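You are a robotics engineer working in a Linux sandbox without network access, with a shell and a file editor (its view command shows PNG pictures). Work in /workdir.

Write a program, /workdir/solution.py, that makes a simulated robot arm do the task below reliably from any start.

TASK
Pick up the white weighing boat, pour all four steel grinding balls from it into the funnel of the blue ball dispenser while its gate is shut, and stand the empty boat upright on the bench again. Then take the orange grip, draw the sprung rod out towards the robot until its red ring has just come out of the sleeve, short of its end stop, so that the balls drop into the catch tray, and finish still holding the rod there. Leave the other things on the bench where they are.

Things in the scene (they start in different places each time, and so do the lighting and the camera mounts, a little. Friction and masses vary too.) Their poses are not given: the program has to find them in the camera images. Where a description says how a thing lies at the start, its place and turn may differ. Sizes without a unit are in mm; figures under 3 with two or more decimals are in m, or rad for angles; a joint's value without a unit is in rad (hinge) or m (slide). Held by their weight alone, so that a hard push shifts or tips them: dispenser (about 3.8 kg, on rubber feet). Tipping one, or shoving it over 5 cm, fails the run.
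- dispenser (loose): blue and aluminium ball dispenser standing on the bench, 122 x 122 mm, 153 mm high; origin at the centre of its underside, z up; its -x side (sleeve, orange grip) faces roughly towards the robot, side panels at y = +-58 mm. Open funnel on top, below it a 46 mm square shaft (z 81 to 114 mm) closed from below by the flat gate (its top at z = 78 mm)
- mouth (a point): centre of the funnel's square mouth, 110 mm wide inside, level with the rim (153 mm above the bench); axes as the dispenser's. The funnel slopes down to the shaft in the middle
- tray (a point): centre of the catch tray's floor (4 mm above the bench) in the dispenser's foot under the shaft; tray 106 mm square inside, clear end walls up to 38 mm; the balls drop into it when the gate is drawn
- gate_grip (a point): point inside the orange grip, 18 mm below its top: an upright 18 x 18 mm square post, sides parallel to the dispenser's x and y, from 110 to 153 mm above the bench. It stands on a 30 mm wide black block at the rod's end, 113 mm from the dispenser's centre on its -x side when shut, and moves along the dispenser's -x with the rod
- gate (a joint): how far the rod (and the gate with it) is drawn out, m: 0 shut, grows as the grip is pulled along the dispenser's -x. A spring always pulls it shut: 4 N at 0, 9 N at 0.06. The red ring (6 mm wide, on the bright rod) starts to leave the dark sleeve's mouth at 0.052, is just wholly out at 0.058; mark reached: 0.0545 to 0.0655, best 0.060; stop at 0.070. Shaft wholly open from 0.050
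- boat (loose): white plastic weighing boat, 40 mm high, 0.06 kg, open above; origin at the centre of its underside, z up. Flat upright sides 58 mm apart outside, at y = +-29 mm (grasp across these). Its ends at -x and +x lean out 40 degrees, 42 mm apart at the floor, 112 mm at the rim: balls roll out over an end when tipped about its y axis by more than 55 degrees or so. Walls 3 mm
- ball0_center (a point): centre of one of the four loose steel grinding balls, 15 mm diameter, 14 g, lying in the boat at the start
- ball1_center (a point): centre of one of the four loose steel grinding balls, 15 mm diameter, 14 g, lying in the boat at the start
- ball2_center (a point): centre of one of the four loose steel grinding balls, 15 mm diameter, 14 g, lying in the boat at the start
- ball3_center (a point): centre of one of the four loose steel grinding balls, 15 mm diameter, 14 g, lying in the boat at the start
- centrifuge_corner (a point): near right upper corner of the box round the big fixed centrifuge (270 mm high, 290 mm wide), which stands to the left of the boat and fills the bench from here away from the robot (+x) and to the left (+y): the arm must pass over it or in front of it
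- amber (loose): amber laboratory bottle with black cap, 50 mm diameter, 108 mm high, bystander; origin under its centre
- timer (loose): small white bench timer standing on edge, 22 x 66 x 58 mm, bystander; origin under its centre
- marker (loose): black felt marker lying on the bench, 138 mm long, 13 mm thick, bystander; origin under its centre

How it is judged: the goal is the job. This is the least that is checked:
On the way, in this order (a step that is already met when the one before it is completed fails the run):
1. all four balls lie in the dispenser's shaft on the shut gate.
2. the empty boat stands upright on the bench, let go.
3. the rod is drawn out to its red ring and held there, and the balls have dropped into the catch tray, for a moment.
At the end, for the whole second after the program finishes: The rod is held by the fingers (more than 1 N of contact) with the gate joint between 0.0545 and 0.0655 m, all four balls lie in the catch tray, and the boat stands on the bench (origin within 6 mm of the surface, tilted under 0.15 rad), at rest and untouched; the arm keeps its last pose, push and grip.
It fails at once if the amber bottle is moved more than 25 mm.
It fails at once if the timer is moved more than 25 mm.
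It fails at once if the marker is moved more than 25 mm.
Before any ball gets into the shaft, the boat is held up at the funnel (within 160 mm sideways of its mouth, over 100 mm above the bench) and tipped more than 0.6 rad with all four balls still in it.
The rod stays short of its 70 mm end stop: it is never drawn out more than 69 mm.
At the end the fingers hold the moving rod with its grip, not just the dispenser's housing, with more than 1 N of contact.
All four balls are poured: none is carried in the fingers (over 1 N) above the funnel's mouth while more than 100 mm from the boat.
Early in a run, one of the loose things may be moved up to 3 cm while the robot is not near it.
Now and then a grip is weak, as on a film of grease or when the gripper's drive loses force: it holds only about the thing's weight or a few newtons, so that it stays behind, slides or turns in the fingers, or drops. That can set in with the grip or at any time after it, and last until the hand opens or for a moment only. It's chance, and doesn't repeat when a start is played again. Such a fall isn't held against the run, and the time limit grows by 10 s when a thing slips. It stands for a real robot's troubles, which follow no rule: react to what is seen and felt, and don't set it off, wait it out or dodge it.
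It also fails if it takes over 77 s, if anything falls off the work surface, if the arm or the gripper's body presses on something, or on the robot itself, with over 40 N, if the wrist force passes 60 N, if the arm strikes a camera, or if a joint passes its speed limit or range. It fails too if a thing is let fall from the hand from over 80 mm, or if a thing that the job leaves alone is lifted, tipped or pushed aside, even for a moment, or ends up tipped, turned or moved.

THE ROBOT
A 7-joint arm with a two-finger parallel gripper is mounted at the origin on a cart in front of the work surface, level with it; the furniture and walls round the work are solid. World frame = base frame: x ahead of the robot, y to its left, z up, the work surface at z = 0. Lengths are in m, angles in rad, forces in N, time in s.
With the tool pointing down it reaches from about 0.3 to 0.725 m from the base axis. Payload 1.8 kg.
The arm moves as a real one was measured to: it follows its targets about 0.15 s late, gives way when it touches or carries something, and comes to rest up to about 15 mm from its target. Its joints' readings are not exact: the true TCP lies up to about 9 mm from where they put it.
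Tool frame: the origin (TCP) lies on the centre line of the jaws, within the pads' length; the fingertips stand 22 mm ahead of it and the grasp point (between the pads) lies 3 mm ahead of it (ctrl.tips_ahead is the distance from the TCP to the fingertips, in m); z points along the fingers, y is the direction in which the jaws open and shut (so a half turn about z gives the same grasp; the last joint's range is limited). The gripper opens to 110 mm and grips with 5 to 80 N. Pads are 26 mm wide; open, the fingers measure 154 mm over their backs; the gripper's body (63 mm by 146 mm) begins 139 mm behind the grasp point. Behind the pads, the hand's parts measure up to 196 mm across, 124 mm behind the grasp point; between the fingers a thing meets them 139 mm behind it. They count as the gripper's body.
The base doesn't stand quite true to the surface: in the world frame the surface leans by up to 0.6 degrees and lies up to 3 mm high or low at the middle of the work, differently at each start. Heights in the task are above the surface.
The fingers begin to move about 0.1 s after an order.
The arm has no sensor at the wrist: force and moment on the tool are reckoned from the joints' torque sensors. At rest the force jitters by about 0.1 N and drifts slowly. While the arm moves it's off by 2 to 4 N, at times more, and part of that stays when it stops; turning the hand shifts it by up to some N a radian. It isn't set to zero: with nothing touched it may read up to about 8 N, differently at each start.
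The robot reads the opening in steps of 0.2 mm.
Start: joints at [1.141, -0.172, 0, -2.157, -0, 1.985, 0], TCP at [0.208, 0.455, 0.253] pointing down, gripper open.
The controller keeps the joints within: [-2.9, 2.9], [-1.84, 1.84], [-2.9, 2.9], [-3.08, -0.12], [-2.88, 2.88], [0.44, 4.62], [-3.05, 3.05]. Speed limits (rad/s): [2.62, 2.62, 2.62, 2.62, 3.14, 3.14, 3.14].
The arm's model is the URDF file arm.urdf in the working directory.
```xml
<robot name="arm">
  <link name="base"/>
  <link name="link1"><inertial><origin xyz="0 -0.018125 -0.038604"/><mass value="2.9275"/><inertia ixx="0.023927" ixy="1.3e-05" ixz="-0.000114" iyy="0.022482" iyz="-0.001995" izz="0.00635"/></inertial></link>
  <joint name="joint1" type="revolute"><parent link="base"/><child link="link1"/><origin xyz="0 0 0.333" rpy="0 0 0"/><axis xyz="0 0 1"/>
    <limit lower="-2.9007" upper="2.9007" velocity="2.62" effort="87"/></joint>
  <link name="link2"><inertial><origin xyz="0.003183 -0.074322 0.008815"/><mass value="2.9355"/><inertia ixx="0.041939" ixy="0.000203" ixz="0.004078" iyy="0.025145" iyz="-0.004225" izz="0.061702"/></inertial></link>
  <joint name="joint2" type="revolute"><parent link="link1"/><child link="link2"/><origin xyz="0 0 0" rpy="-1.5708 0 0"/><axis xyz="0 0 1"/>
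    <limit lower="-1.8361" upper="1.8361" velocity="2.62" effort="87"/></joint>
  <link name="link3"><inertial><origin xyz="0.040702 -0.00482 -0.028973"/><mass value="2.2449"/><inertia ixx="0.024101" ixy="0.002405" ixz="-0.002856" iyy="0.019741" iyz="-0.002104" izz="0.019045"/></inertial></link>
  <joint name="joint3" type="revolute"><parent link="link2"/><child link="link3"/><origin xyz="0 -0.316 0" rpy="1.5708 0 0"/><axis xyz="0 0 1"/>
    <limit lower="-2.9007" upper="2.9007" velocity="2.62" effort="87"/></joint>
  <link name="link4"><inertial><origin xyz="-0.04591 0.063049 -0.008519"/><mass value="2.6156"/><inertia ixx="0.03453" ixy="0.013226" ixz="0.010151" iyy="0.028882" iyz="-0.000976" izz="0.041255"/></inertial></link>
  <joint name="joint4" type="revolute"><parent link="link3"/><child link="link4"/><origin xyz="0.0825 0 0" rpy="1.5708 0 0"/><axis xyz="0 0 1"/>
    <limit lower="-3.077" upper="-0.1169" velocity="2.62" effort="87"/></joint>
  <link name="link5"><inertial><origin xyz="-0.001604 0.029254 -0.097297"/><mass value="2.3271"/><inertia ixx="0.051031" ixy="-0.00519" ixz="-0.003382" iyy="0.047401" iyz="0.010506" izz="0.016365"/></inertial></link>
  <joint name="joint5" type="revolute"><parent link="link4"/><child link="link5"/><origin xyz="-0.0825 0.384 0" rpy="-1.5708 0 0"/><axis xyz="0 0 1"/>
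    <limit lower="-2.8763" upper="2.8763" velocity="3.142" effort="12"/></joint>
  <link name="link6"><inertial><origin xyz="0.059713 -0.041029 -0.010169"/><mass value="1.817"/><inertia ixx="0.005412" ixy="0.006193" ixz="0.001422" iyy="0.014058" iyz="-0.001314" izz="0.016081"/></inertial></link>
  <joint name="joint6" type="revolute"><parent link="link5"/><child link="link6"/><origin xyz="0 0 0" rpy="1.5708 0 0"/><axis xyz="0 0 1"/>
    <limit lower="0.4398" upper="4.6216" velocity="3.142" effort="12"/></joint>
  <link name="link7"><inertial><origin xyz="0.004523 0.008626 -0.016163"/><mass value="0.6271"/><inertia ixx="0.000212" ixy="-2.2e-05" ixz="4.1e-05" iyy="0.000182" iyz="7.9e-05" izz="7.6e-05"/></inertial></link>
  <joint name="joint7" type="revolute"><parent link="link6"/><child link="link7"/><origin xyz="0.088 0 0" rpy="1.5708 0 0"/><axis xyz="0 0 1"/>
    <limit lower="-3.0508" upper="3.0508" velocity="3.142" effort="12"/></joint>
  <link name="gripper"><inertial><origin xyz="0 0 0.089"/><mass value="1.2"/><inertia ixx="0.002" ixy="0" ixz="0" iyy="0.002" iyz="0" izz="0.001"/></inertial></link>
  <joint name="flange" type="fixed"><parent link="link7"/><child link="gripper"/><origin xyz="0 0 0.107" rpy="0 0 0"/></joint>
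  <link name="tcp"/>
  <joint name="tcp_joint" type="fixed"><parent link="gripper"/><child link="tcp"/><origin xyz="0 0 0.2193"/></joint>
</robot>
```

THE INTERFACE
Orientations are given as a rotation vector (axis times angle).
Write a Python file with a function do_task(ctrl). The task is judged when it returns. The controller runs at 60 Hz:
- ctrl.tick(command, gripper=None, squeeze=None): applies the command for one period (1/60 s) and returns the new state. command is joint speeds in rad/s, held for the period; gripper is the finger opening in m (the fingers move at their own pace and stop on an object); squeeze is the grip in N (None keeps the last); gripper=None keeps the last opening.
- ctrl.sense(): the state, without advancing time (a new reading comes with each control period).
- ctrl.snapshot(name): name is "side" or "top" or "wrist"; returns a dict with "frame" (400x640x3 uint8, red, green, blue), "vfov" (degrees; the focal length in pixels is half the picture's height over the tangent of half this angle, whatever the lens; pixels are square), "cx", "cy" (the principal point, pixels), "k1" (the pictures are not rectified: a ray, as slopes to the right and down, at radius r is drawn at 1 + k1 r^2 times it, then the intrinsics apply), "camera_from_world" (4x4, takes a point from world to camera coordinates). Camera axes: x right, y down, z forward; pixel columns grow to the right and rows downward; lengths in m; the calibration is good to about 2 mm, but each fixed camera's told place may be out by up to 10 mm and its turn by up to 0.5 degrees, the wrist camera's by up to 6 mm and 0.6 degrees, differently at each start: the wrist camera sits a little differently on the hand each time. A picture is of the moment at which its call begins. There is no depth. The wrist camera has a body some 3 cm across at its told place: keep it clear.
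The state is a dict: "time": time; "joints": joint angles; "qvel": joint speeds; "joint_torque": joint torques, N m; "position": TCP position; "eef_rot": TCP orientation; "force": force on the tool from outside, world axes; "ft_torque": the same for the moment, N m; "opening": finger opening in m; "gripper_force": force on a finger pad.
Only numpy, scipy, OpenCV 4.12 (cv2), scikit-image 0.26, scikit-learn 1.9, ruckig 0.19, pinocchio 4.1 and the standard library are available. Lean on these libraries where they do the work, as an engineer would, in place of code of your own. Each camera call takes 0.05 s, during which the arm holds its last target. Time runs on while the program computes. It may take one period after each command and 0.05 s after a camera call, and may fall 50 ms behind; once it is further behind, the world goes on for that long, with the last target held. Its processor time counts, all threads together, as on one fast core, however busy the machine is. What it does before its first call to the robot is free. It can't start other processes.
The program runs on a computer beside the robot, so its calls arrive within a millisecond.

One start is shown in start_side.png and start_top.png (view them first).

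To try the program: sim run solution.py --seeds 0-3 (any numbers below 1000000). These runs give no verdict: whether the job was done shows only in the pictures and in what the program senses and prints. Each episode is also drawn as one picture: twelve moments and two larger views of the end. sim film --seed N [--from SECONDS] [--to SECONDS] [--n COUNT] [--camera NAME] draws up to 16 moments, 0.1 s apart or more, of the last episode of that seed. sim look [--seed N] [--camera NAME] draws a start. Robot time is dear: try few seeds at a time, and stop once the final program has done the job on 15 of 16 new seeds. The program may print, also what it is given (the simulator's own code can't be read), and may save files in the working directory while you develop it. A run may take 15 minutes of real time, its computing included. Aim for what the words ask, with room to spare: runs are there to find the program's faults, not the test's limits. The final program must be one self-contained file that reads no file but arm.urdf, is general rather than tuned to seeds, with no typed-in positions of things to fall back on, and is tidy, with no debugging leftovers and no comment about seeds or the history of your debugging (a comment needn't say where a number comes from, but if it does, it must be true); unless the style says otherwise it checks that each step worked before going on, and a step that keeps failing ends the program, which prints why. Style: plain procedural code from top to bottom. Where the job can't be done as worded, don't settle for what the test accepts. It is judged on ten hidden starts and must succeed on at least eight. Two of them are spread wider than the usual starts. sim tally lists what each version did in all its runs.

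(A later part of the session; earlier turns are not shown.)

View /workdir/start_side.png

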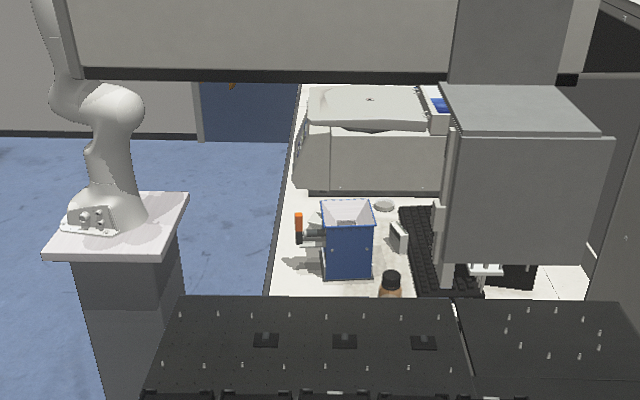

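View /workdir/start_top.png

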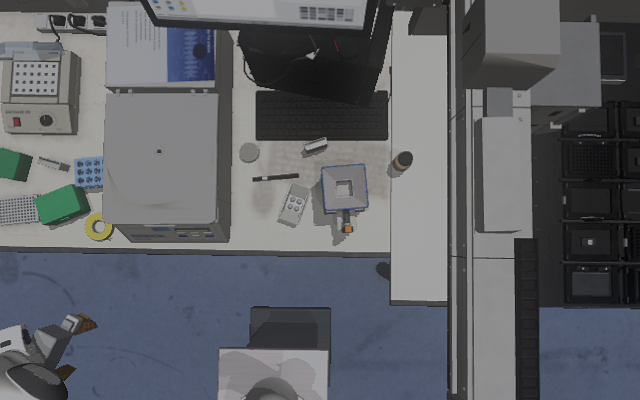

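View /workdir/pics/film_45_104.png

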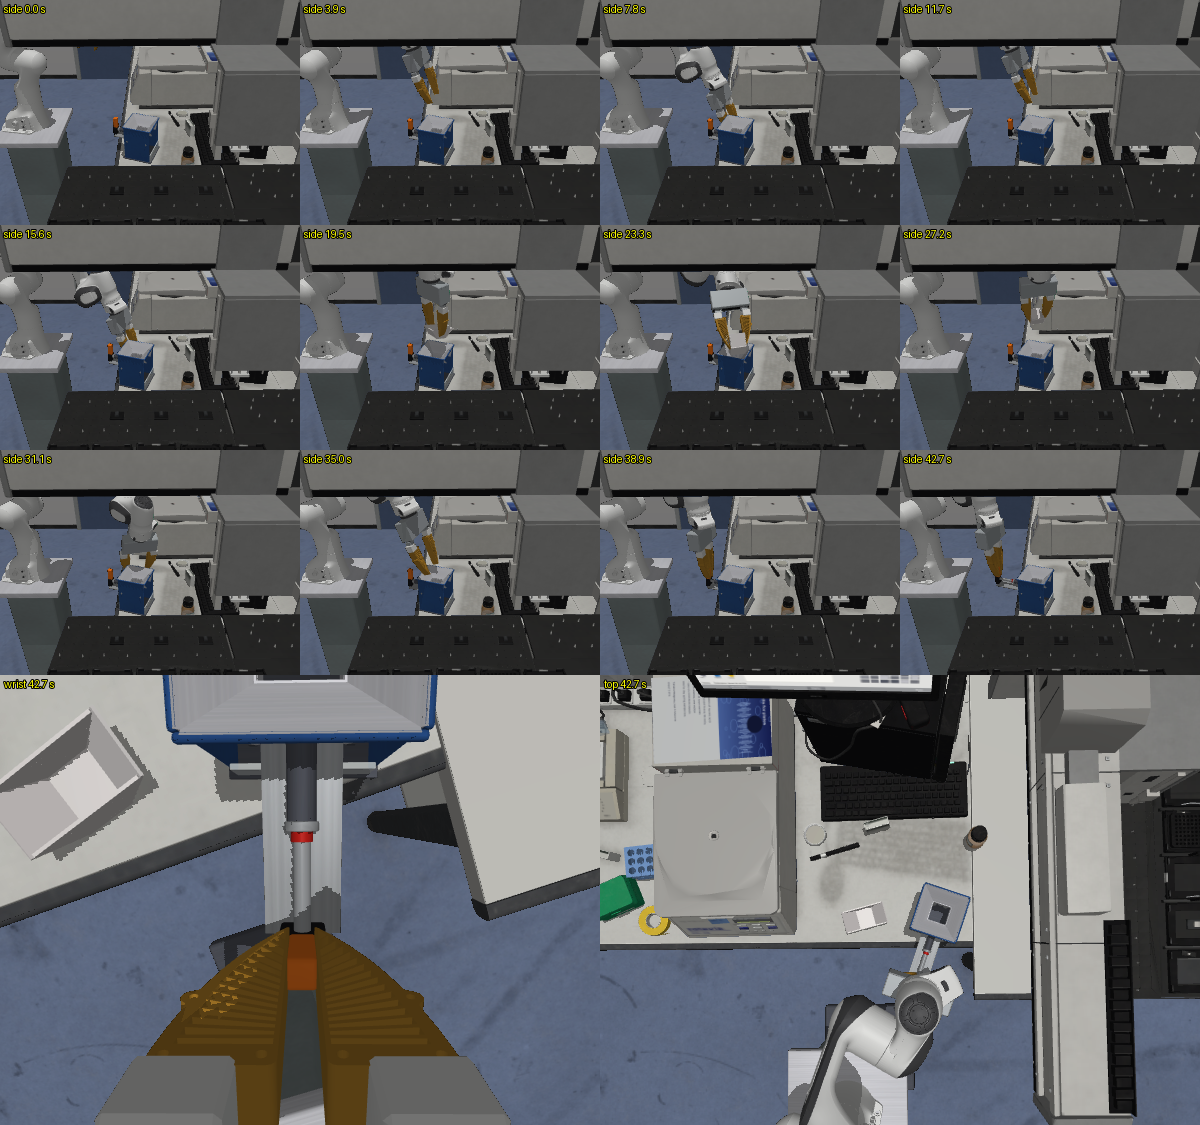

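```bash
cd /workdir && md5sum solution.py && sim run solution.py --seeds 200-203
```

```text
301f6bf0ceb72836272417746207cf5d  solution.py
seed 200: ran (35.89 s, 1.14 s of it while the program computed)
  peaks (forces smoothed over 0.04 s; joint_speed as a share of its limit): {'wrist_N': 9.37, 'joint_speed': 0.67}
  printed:
     27.7 s  four balls are in the shaft and the boat stands on the bench
     34.5 s  the rod is held 59.2 mm out, with its red ring showing
seed 201: ran (36.95 s, 1.25 s of it while the program computed)
  peaks (forces smoothed over 0.04 s; joint_speed as a share of its limit): {'wrist_N': 9.38, 'joint_speed': 0.65}
  printed:
     28.7 s  four balls are in the shaft and the boat stands on the bench
     35.5 s  the rod is held 60.0 mm out, with its red ring showing
seed 202: ran (35.7 s, 1.12 s of it while the program computed)
  peaks (forces smoothed over 0.04 s; joint_speed as a share of its limit): {'wrist_N': 9.81, 'joint_speed': 0.57}
  printed:
     27.8 s  four balls are in the shaft and the boat stands on the bench
     34.3 s  the rod is held 59.2 mm out, with its red ring showing
seed 203: ran (36.73 s, 1.23 s of it while the program computed)
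  peaks (forces smoothed over 0.04 s; joint_speed as a share of its limit): {'wrist_N': 9.56, 'joint_speed': 0.67}
  printed:
     28.5 s  four balls are in the shaft and the boat stands on the bench
     35.3 s  the rod is held 59.5 mm out, with its red ring showing
seed 200 drawn, picture: /workdir/pics/film_49_200.png
seed 201 drawn, picture: /workdir/pics/film_49_201.png
seed 202 drawn, picture: /workdir/pics/film_49_202.png
seed 203 drawn, picture: /workdir/pics/film_49_203.png
4 run
```

View /workdir/pics/film_49_200.png

```bash
cd /workdir && sim film --help; sim look --help; sim film --seed 200 --from 0 --to 36 --n 4 --camera top
```

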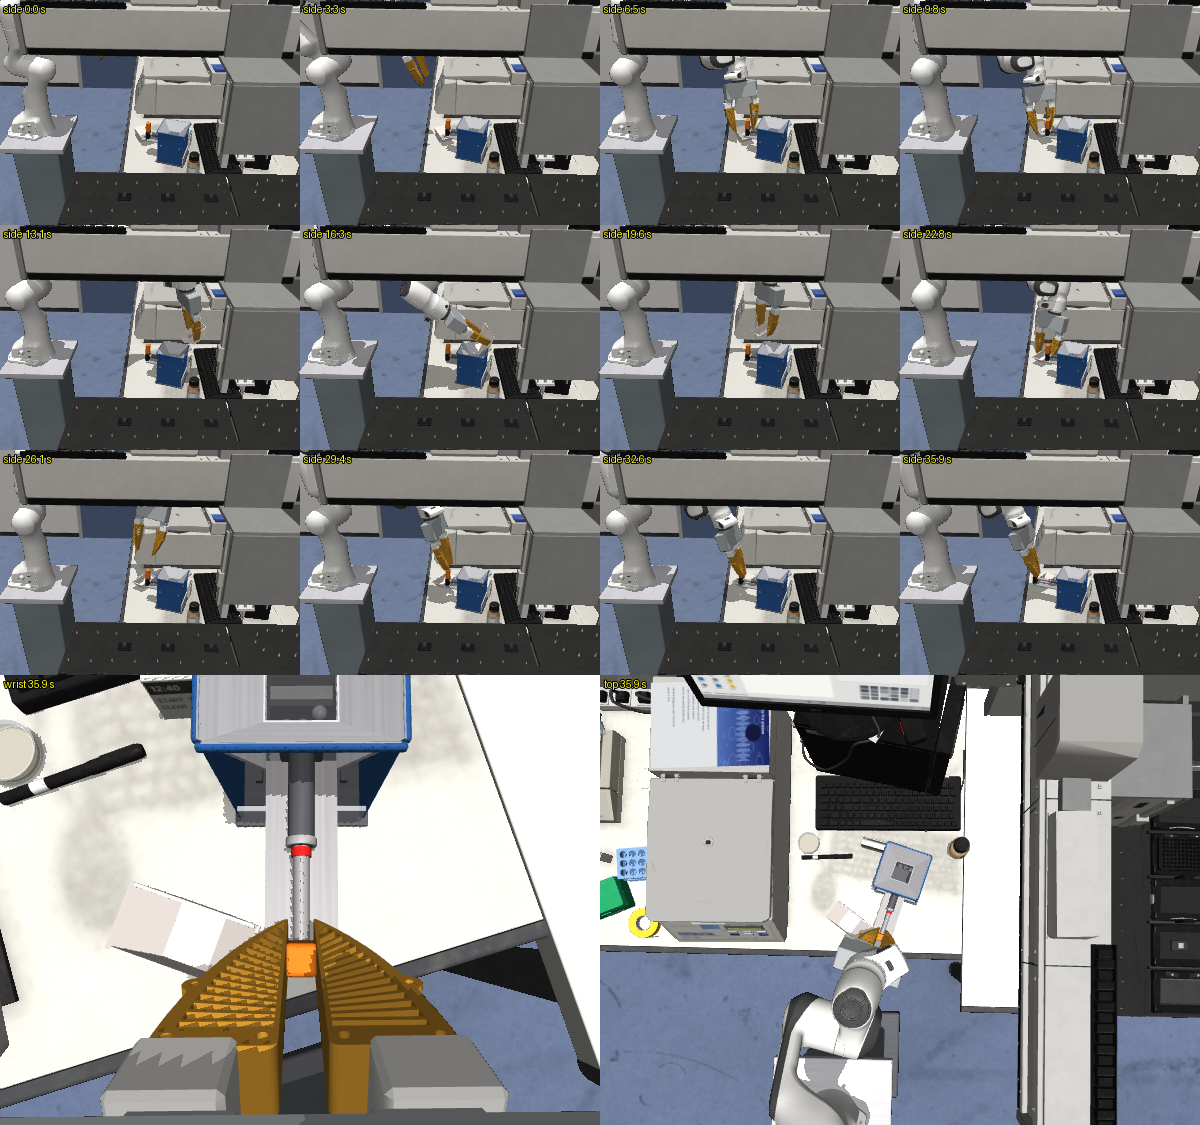

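```text
usage: sim film [-h] [--seed SEED] [--from START] [--to STOP] [--n N]
                [--camera CAMERA]

options:
  -h, --help       show this help message and exit
  --seed SEED
  --from START
  --to STOP
  --n N
  --camera CAMERA
usage: sim look [-h] [--seed SEED] [--camera CAMERA]

options:
  -h, --help       show this help message and exit
  --seed SEED
  --camera CAMERA
picture: /workdir/pics/part_1_200.png
```

```bash
cd /workdir && cat > cmp.py <<'EOF'
import sys,subprocess,cv2,glob,os,numpy as np
rows=[]
for s in sys.argv[1:]:
    out=subprocess.run(f'sim film --seed {s} --from 0 --to 100 --n 2 --camera top',shell=True,capture_output=True,text=True).stdout
    a=cv2.imread(out.split()[-1]); 
    f=cv2.imread(max(glob.glob(f'pics/film_*_{s}.png'),key=os.path.getmtime))
    w=f[675:,:600]
    print(a.shape)
    h=a.shape[0]; W=a.shape[1]//2
    crop=lambda i:cv2.resize(a[int(h*.2):int(h*.72),i*W+int(W*.24):i*W+int(W*.68)],(450,400),interpolation=cv2.INTER_CUBIC)
    r=np.hstack([crop(0),crop(1),cv2.resize(w,(533,400))]); cv2.putText(r,s,(5,25),0,.8,(0,0,255),2); rows.append(r)
cv2.imwrite('m.png',np.vstack(rows))
EOF
python cmp.py 200 201 202 203
```

View /workdir/m.png

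```text
(450, 1200, 3)
(450, 1200, 3)
(450, 1200, 3)
(450, 1200, 3)
```

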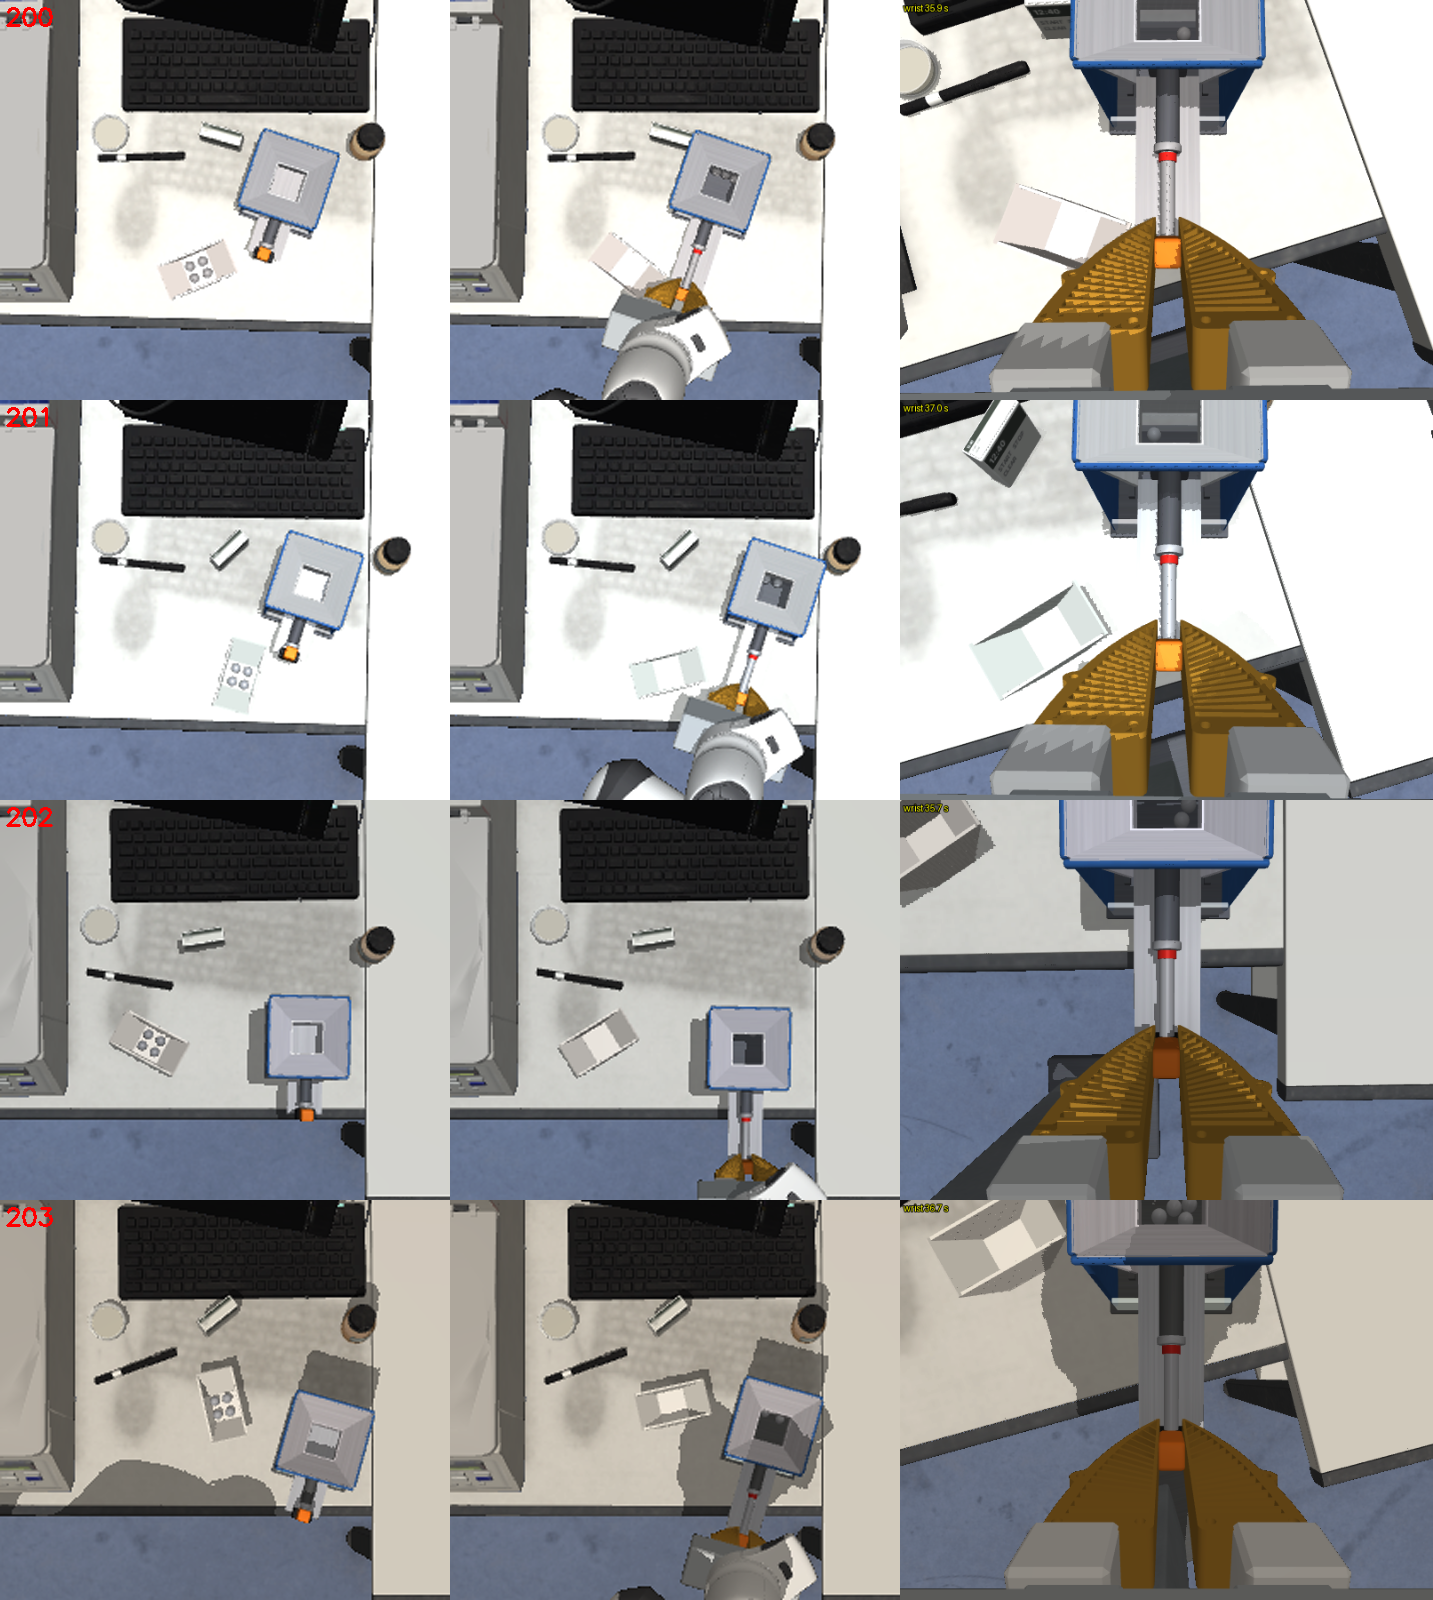

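```bash
cd /workdir && cat > cmp.py <<'EOF'
import sys,subprocess,cv2,glob,os,numpy as np
rows=[]
def film(s,a,b):
    out=subprocess.run(f'sim film --seed {s} --from {a} --to {b} --n 2 --camera top',shell=True,capture_output=True,text=True).stdout
    a=cv2.imread(out.split()[-1]); h=a.shape[0]; W=a.shape[1]//2
    return [cv2.resize(a[int(h*.2):int(h*.72),i*W+int(W*.24):i*W+int(W*.68)],(400,356),interpolation=cv2.INTER_CUBIC) for i in (0,1)]
for s in sys.argv[1:]:
    f=cv2.imread(max(glob.glob(f'pics/film_*_{s}.png'),key=os.path.getmtime))
    A=film(s,0,100); B=film(s,2.0,3.2)
    r=np.hstack([A[0],B[0],A[1],cv2.resize(f[675:,:600],(475,356))]); cv2.putText(r,s,(5,25),0,.8,(0,0,255),2); rows.append(r)
cv2.imwrite('m.png',np.vstack(rows))
EOF
python cmp.py 200 201 202 203
```

View /workdir/m.png

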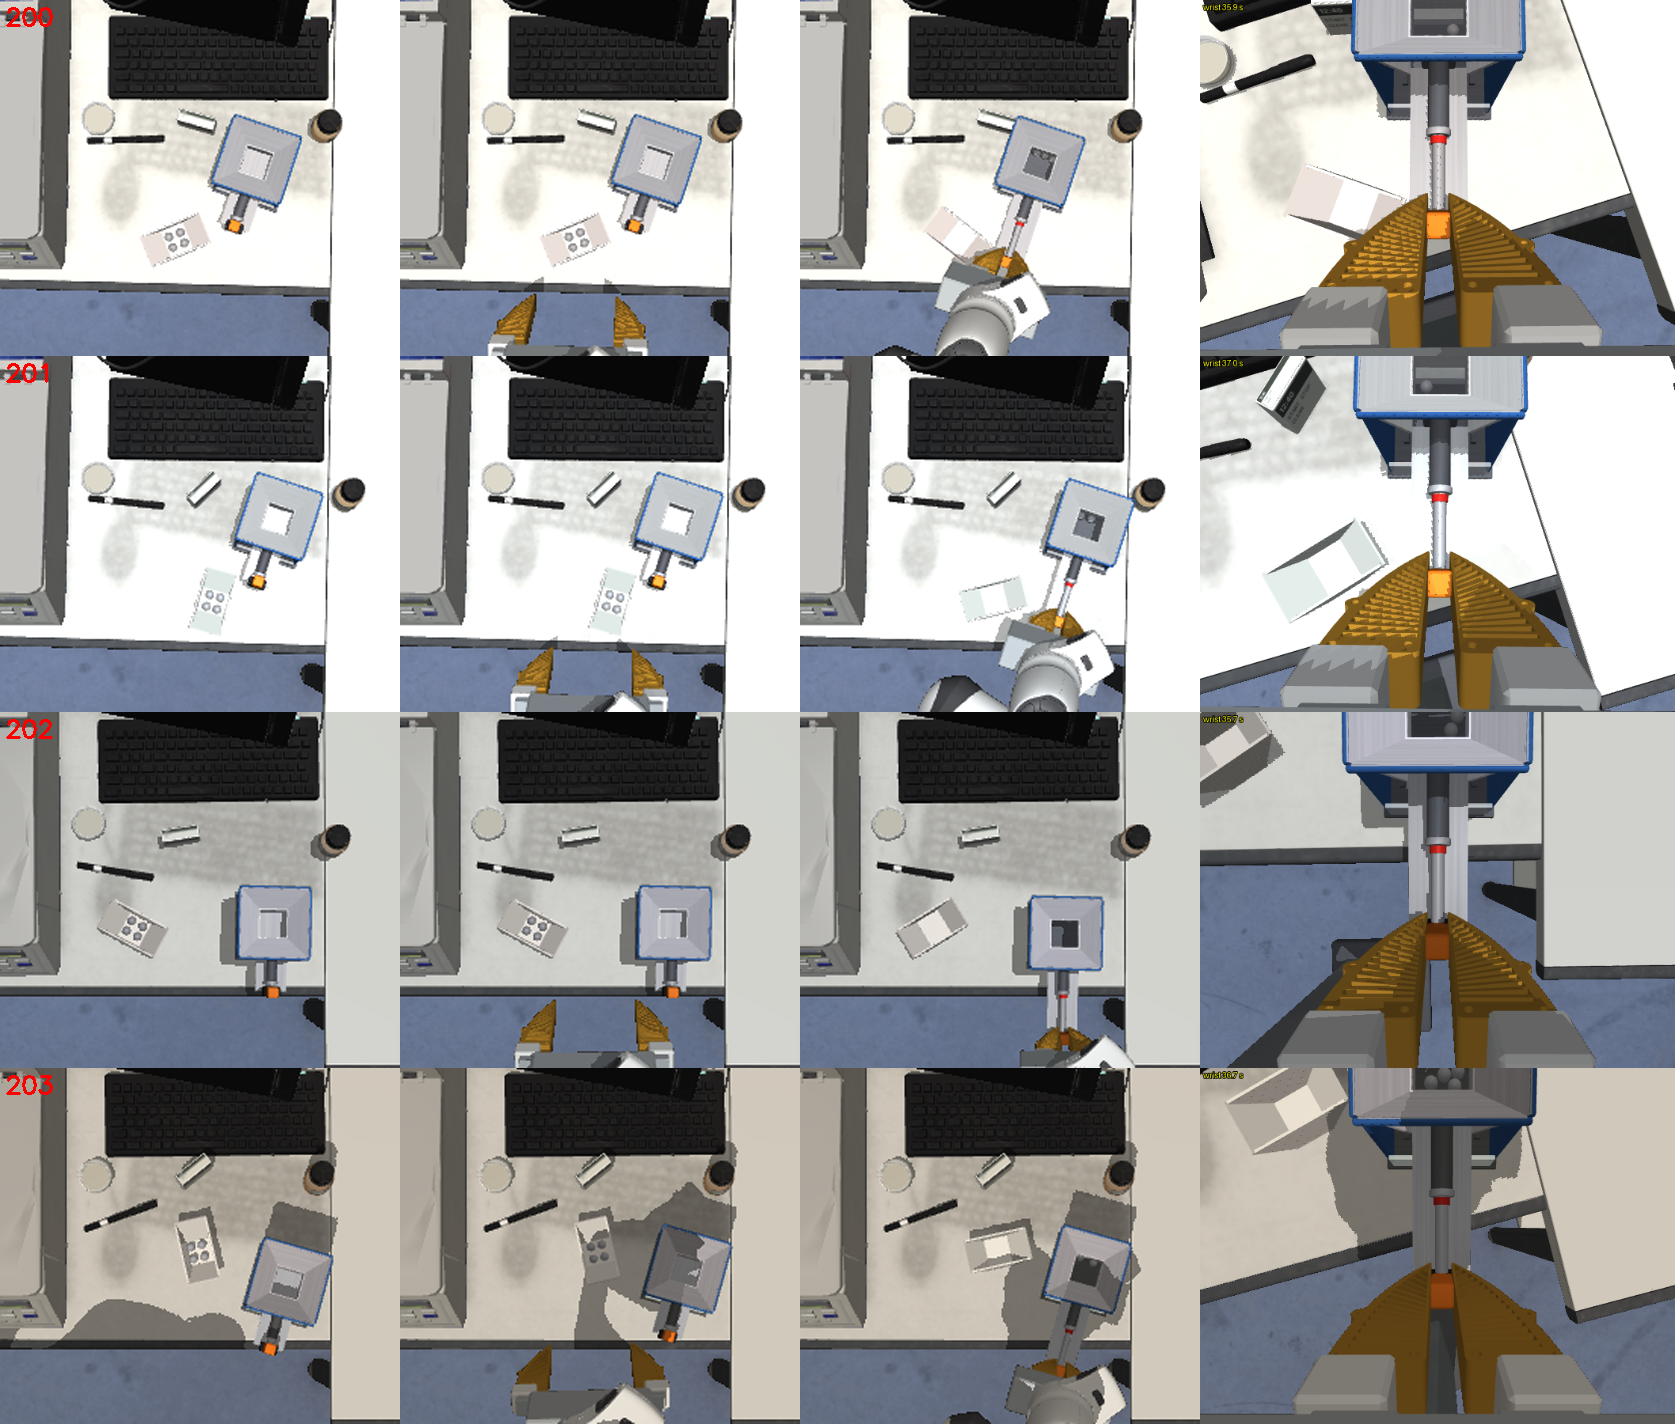

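```bash
cd /workdir && cat > when.py <<'EOF'
import sys,subprocess,cv2,numpy as np
rows=[]
for s in sys.argv[3:]:
    out=subprocess.run(f'sim film --seed {s} --from {sys.argv[1]} --to {sys.argv[2]} --n 8 --camera top',shell=True,capture_output=True,text=True).stdout
    a=cv2.imread(out.split()[-1]); print(a.shape); rows.append(a)
cv2.imwrite('m.png',np.vstack(rows))
EOF
python when.py 2 7.6 200 201 202
```

View /workdir/m.png

```text
(900, 1200, 3)
(900, 1200, 3)
(900, 1200, 3)
```

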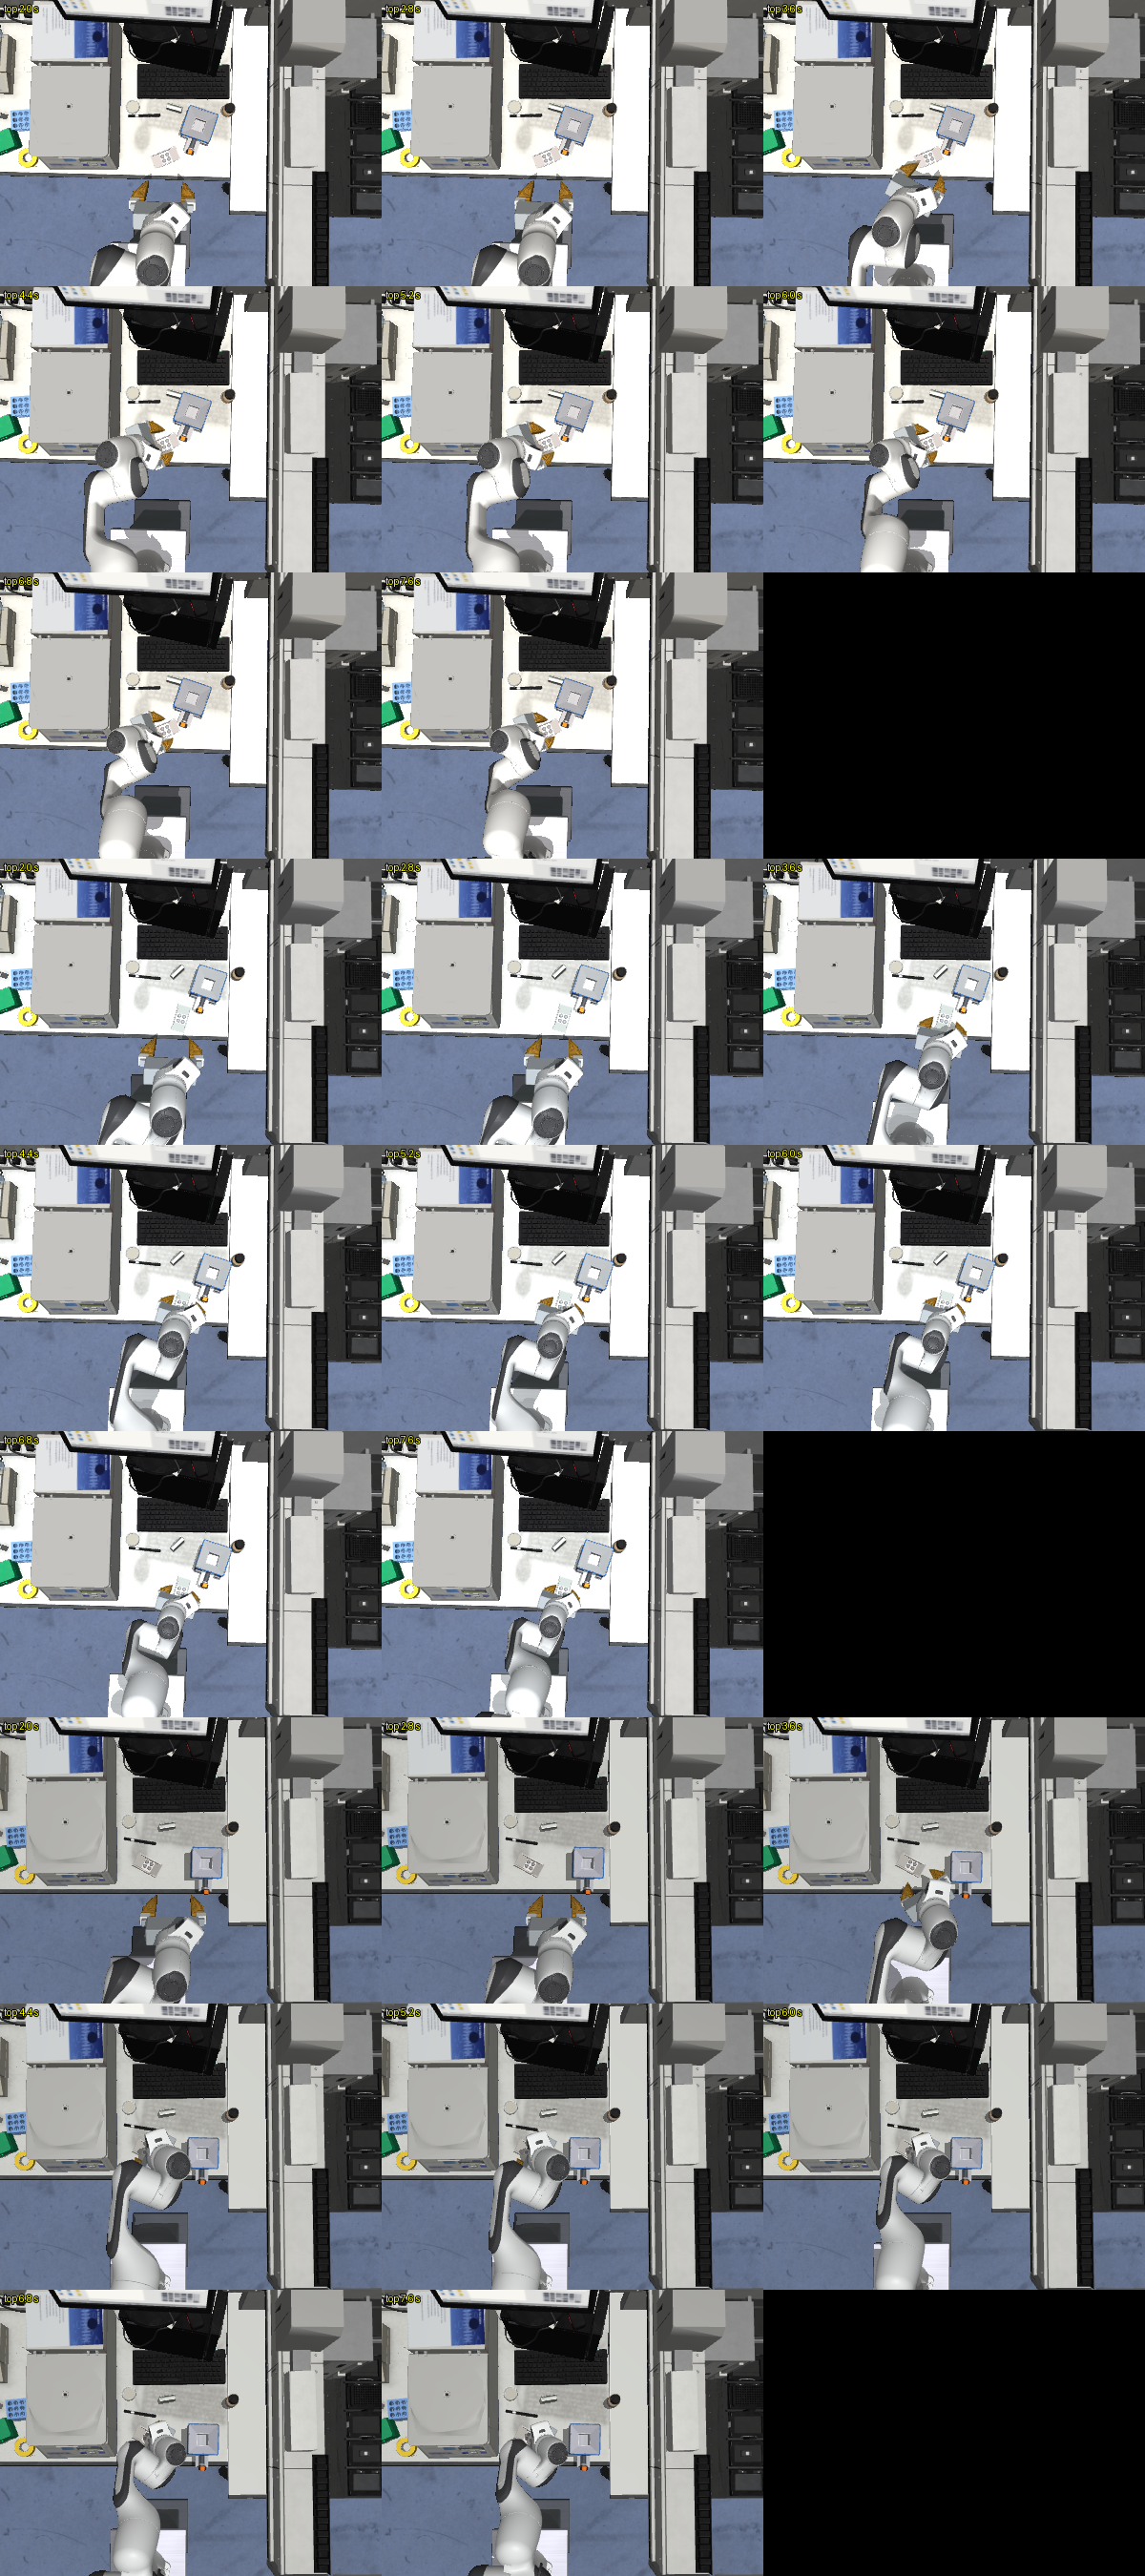

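```bash
cd /workdir && sed -i 's/film(s,2.0,3.2)/film(s,5.0,6)/' cmp.py && sim run solution.py --seeds 204-207 | grep -v drawn && python cmp.py 204 205 206 207
```

View /workdir/m.png

```text
seed 204: ran (36.75 s, 1.22 s of it while the program computed)
  peaks (forces smoothed over 0.04 s; joint_speed as a share of its limit): {'wrist_N': 9.49, 'joint_speed': 0.65}
  printed:
     28.6 s  four balls are in the shaft and the boat stands on the bench
     35.4 s  the rod is held 59.5 mm out, with its red ring showing
seed 205: ran (35.5 s, 1.28 s of it while the program computed)
  peaks (forces smoothed over 0.04 s; joint_speed as a share of its limit): {'wrist_N': 9.54, 'joint_speed': 0.58}
  printed:
     27.5 s  four balls are in the shaft and the boat stands on the bench
     34.1 s  the rod is held 59.4 mm out, with its red ring showing
seed 206: ran (36.62 s, 1.15 s of it while the program computed)
  peaks (forces smoothed over 0.04 s; joint_speed as a share of its limit): {'wrist_N': 9.41, 'joint_speed': 0.67}
  printed:
     28.4 s  four balls are in the shaft and the boat stands on the bench
     35.2 s  the rod is held 60.0 mm out, with its red ring showing
seed 207: ran (36.93 s, 1.2 s of it while the program computed)
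  peaks (forces smoothed over 0.04 s; joint_speed as a share of its limit): {'wrist_N': 9.8, 'joint_speed': 0.58}
  printed:
     28.8 s  four balls are in the shaft and the boat stands on the bench
     35.5 s  the rod is held 59.7 mm out, with its red ring showing
4 run
```

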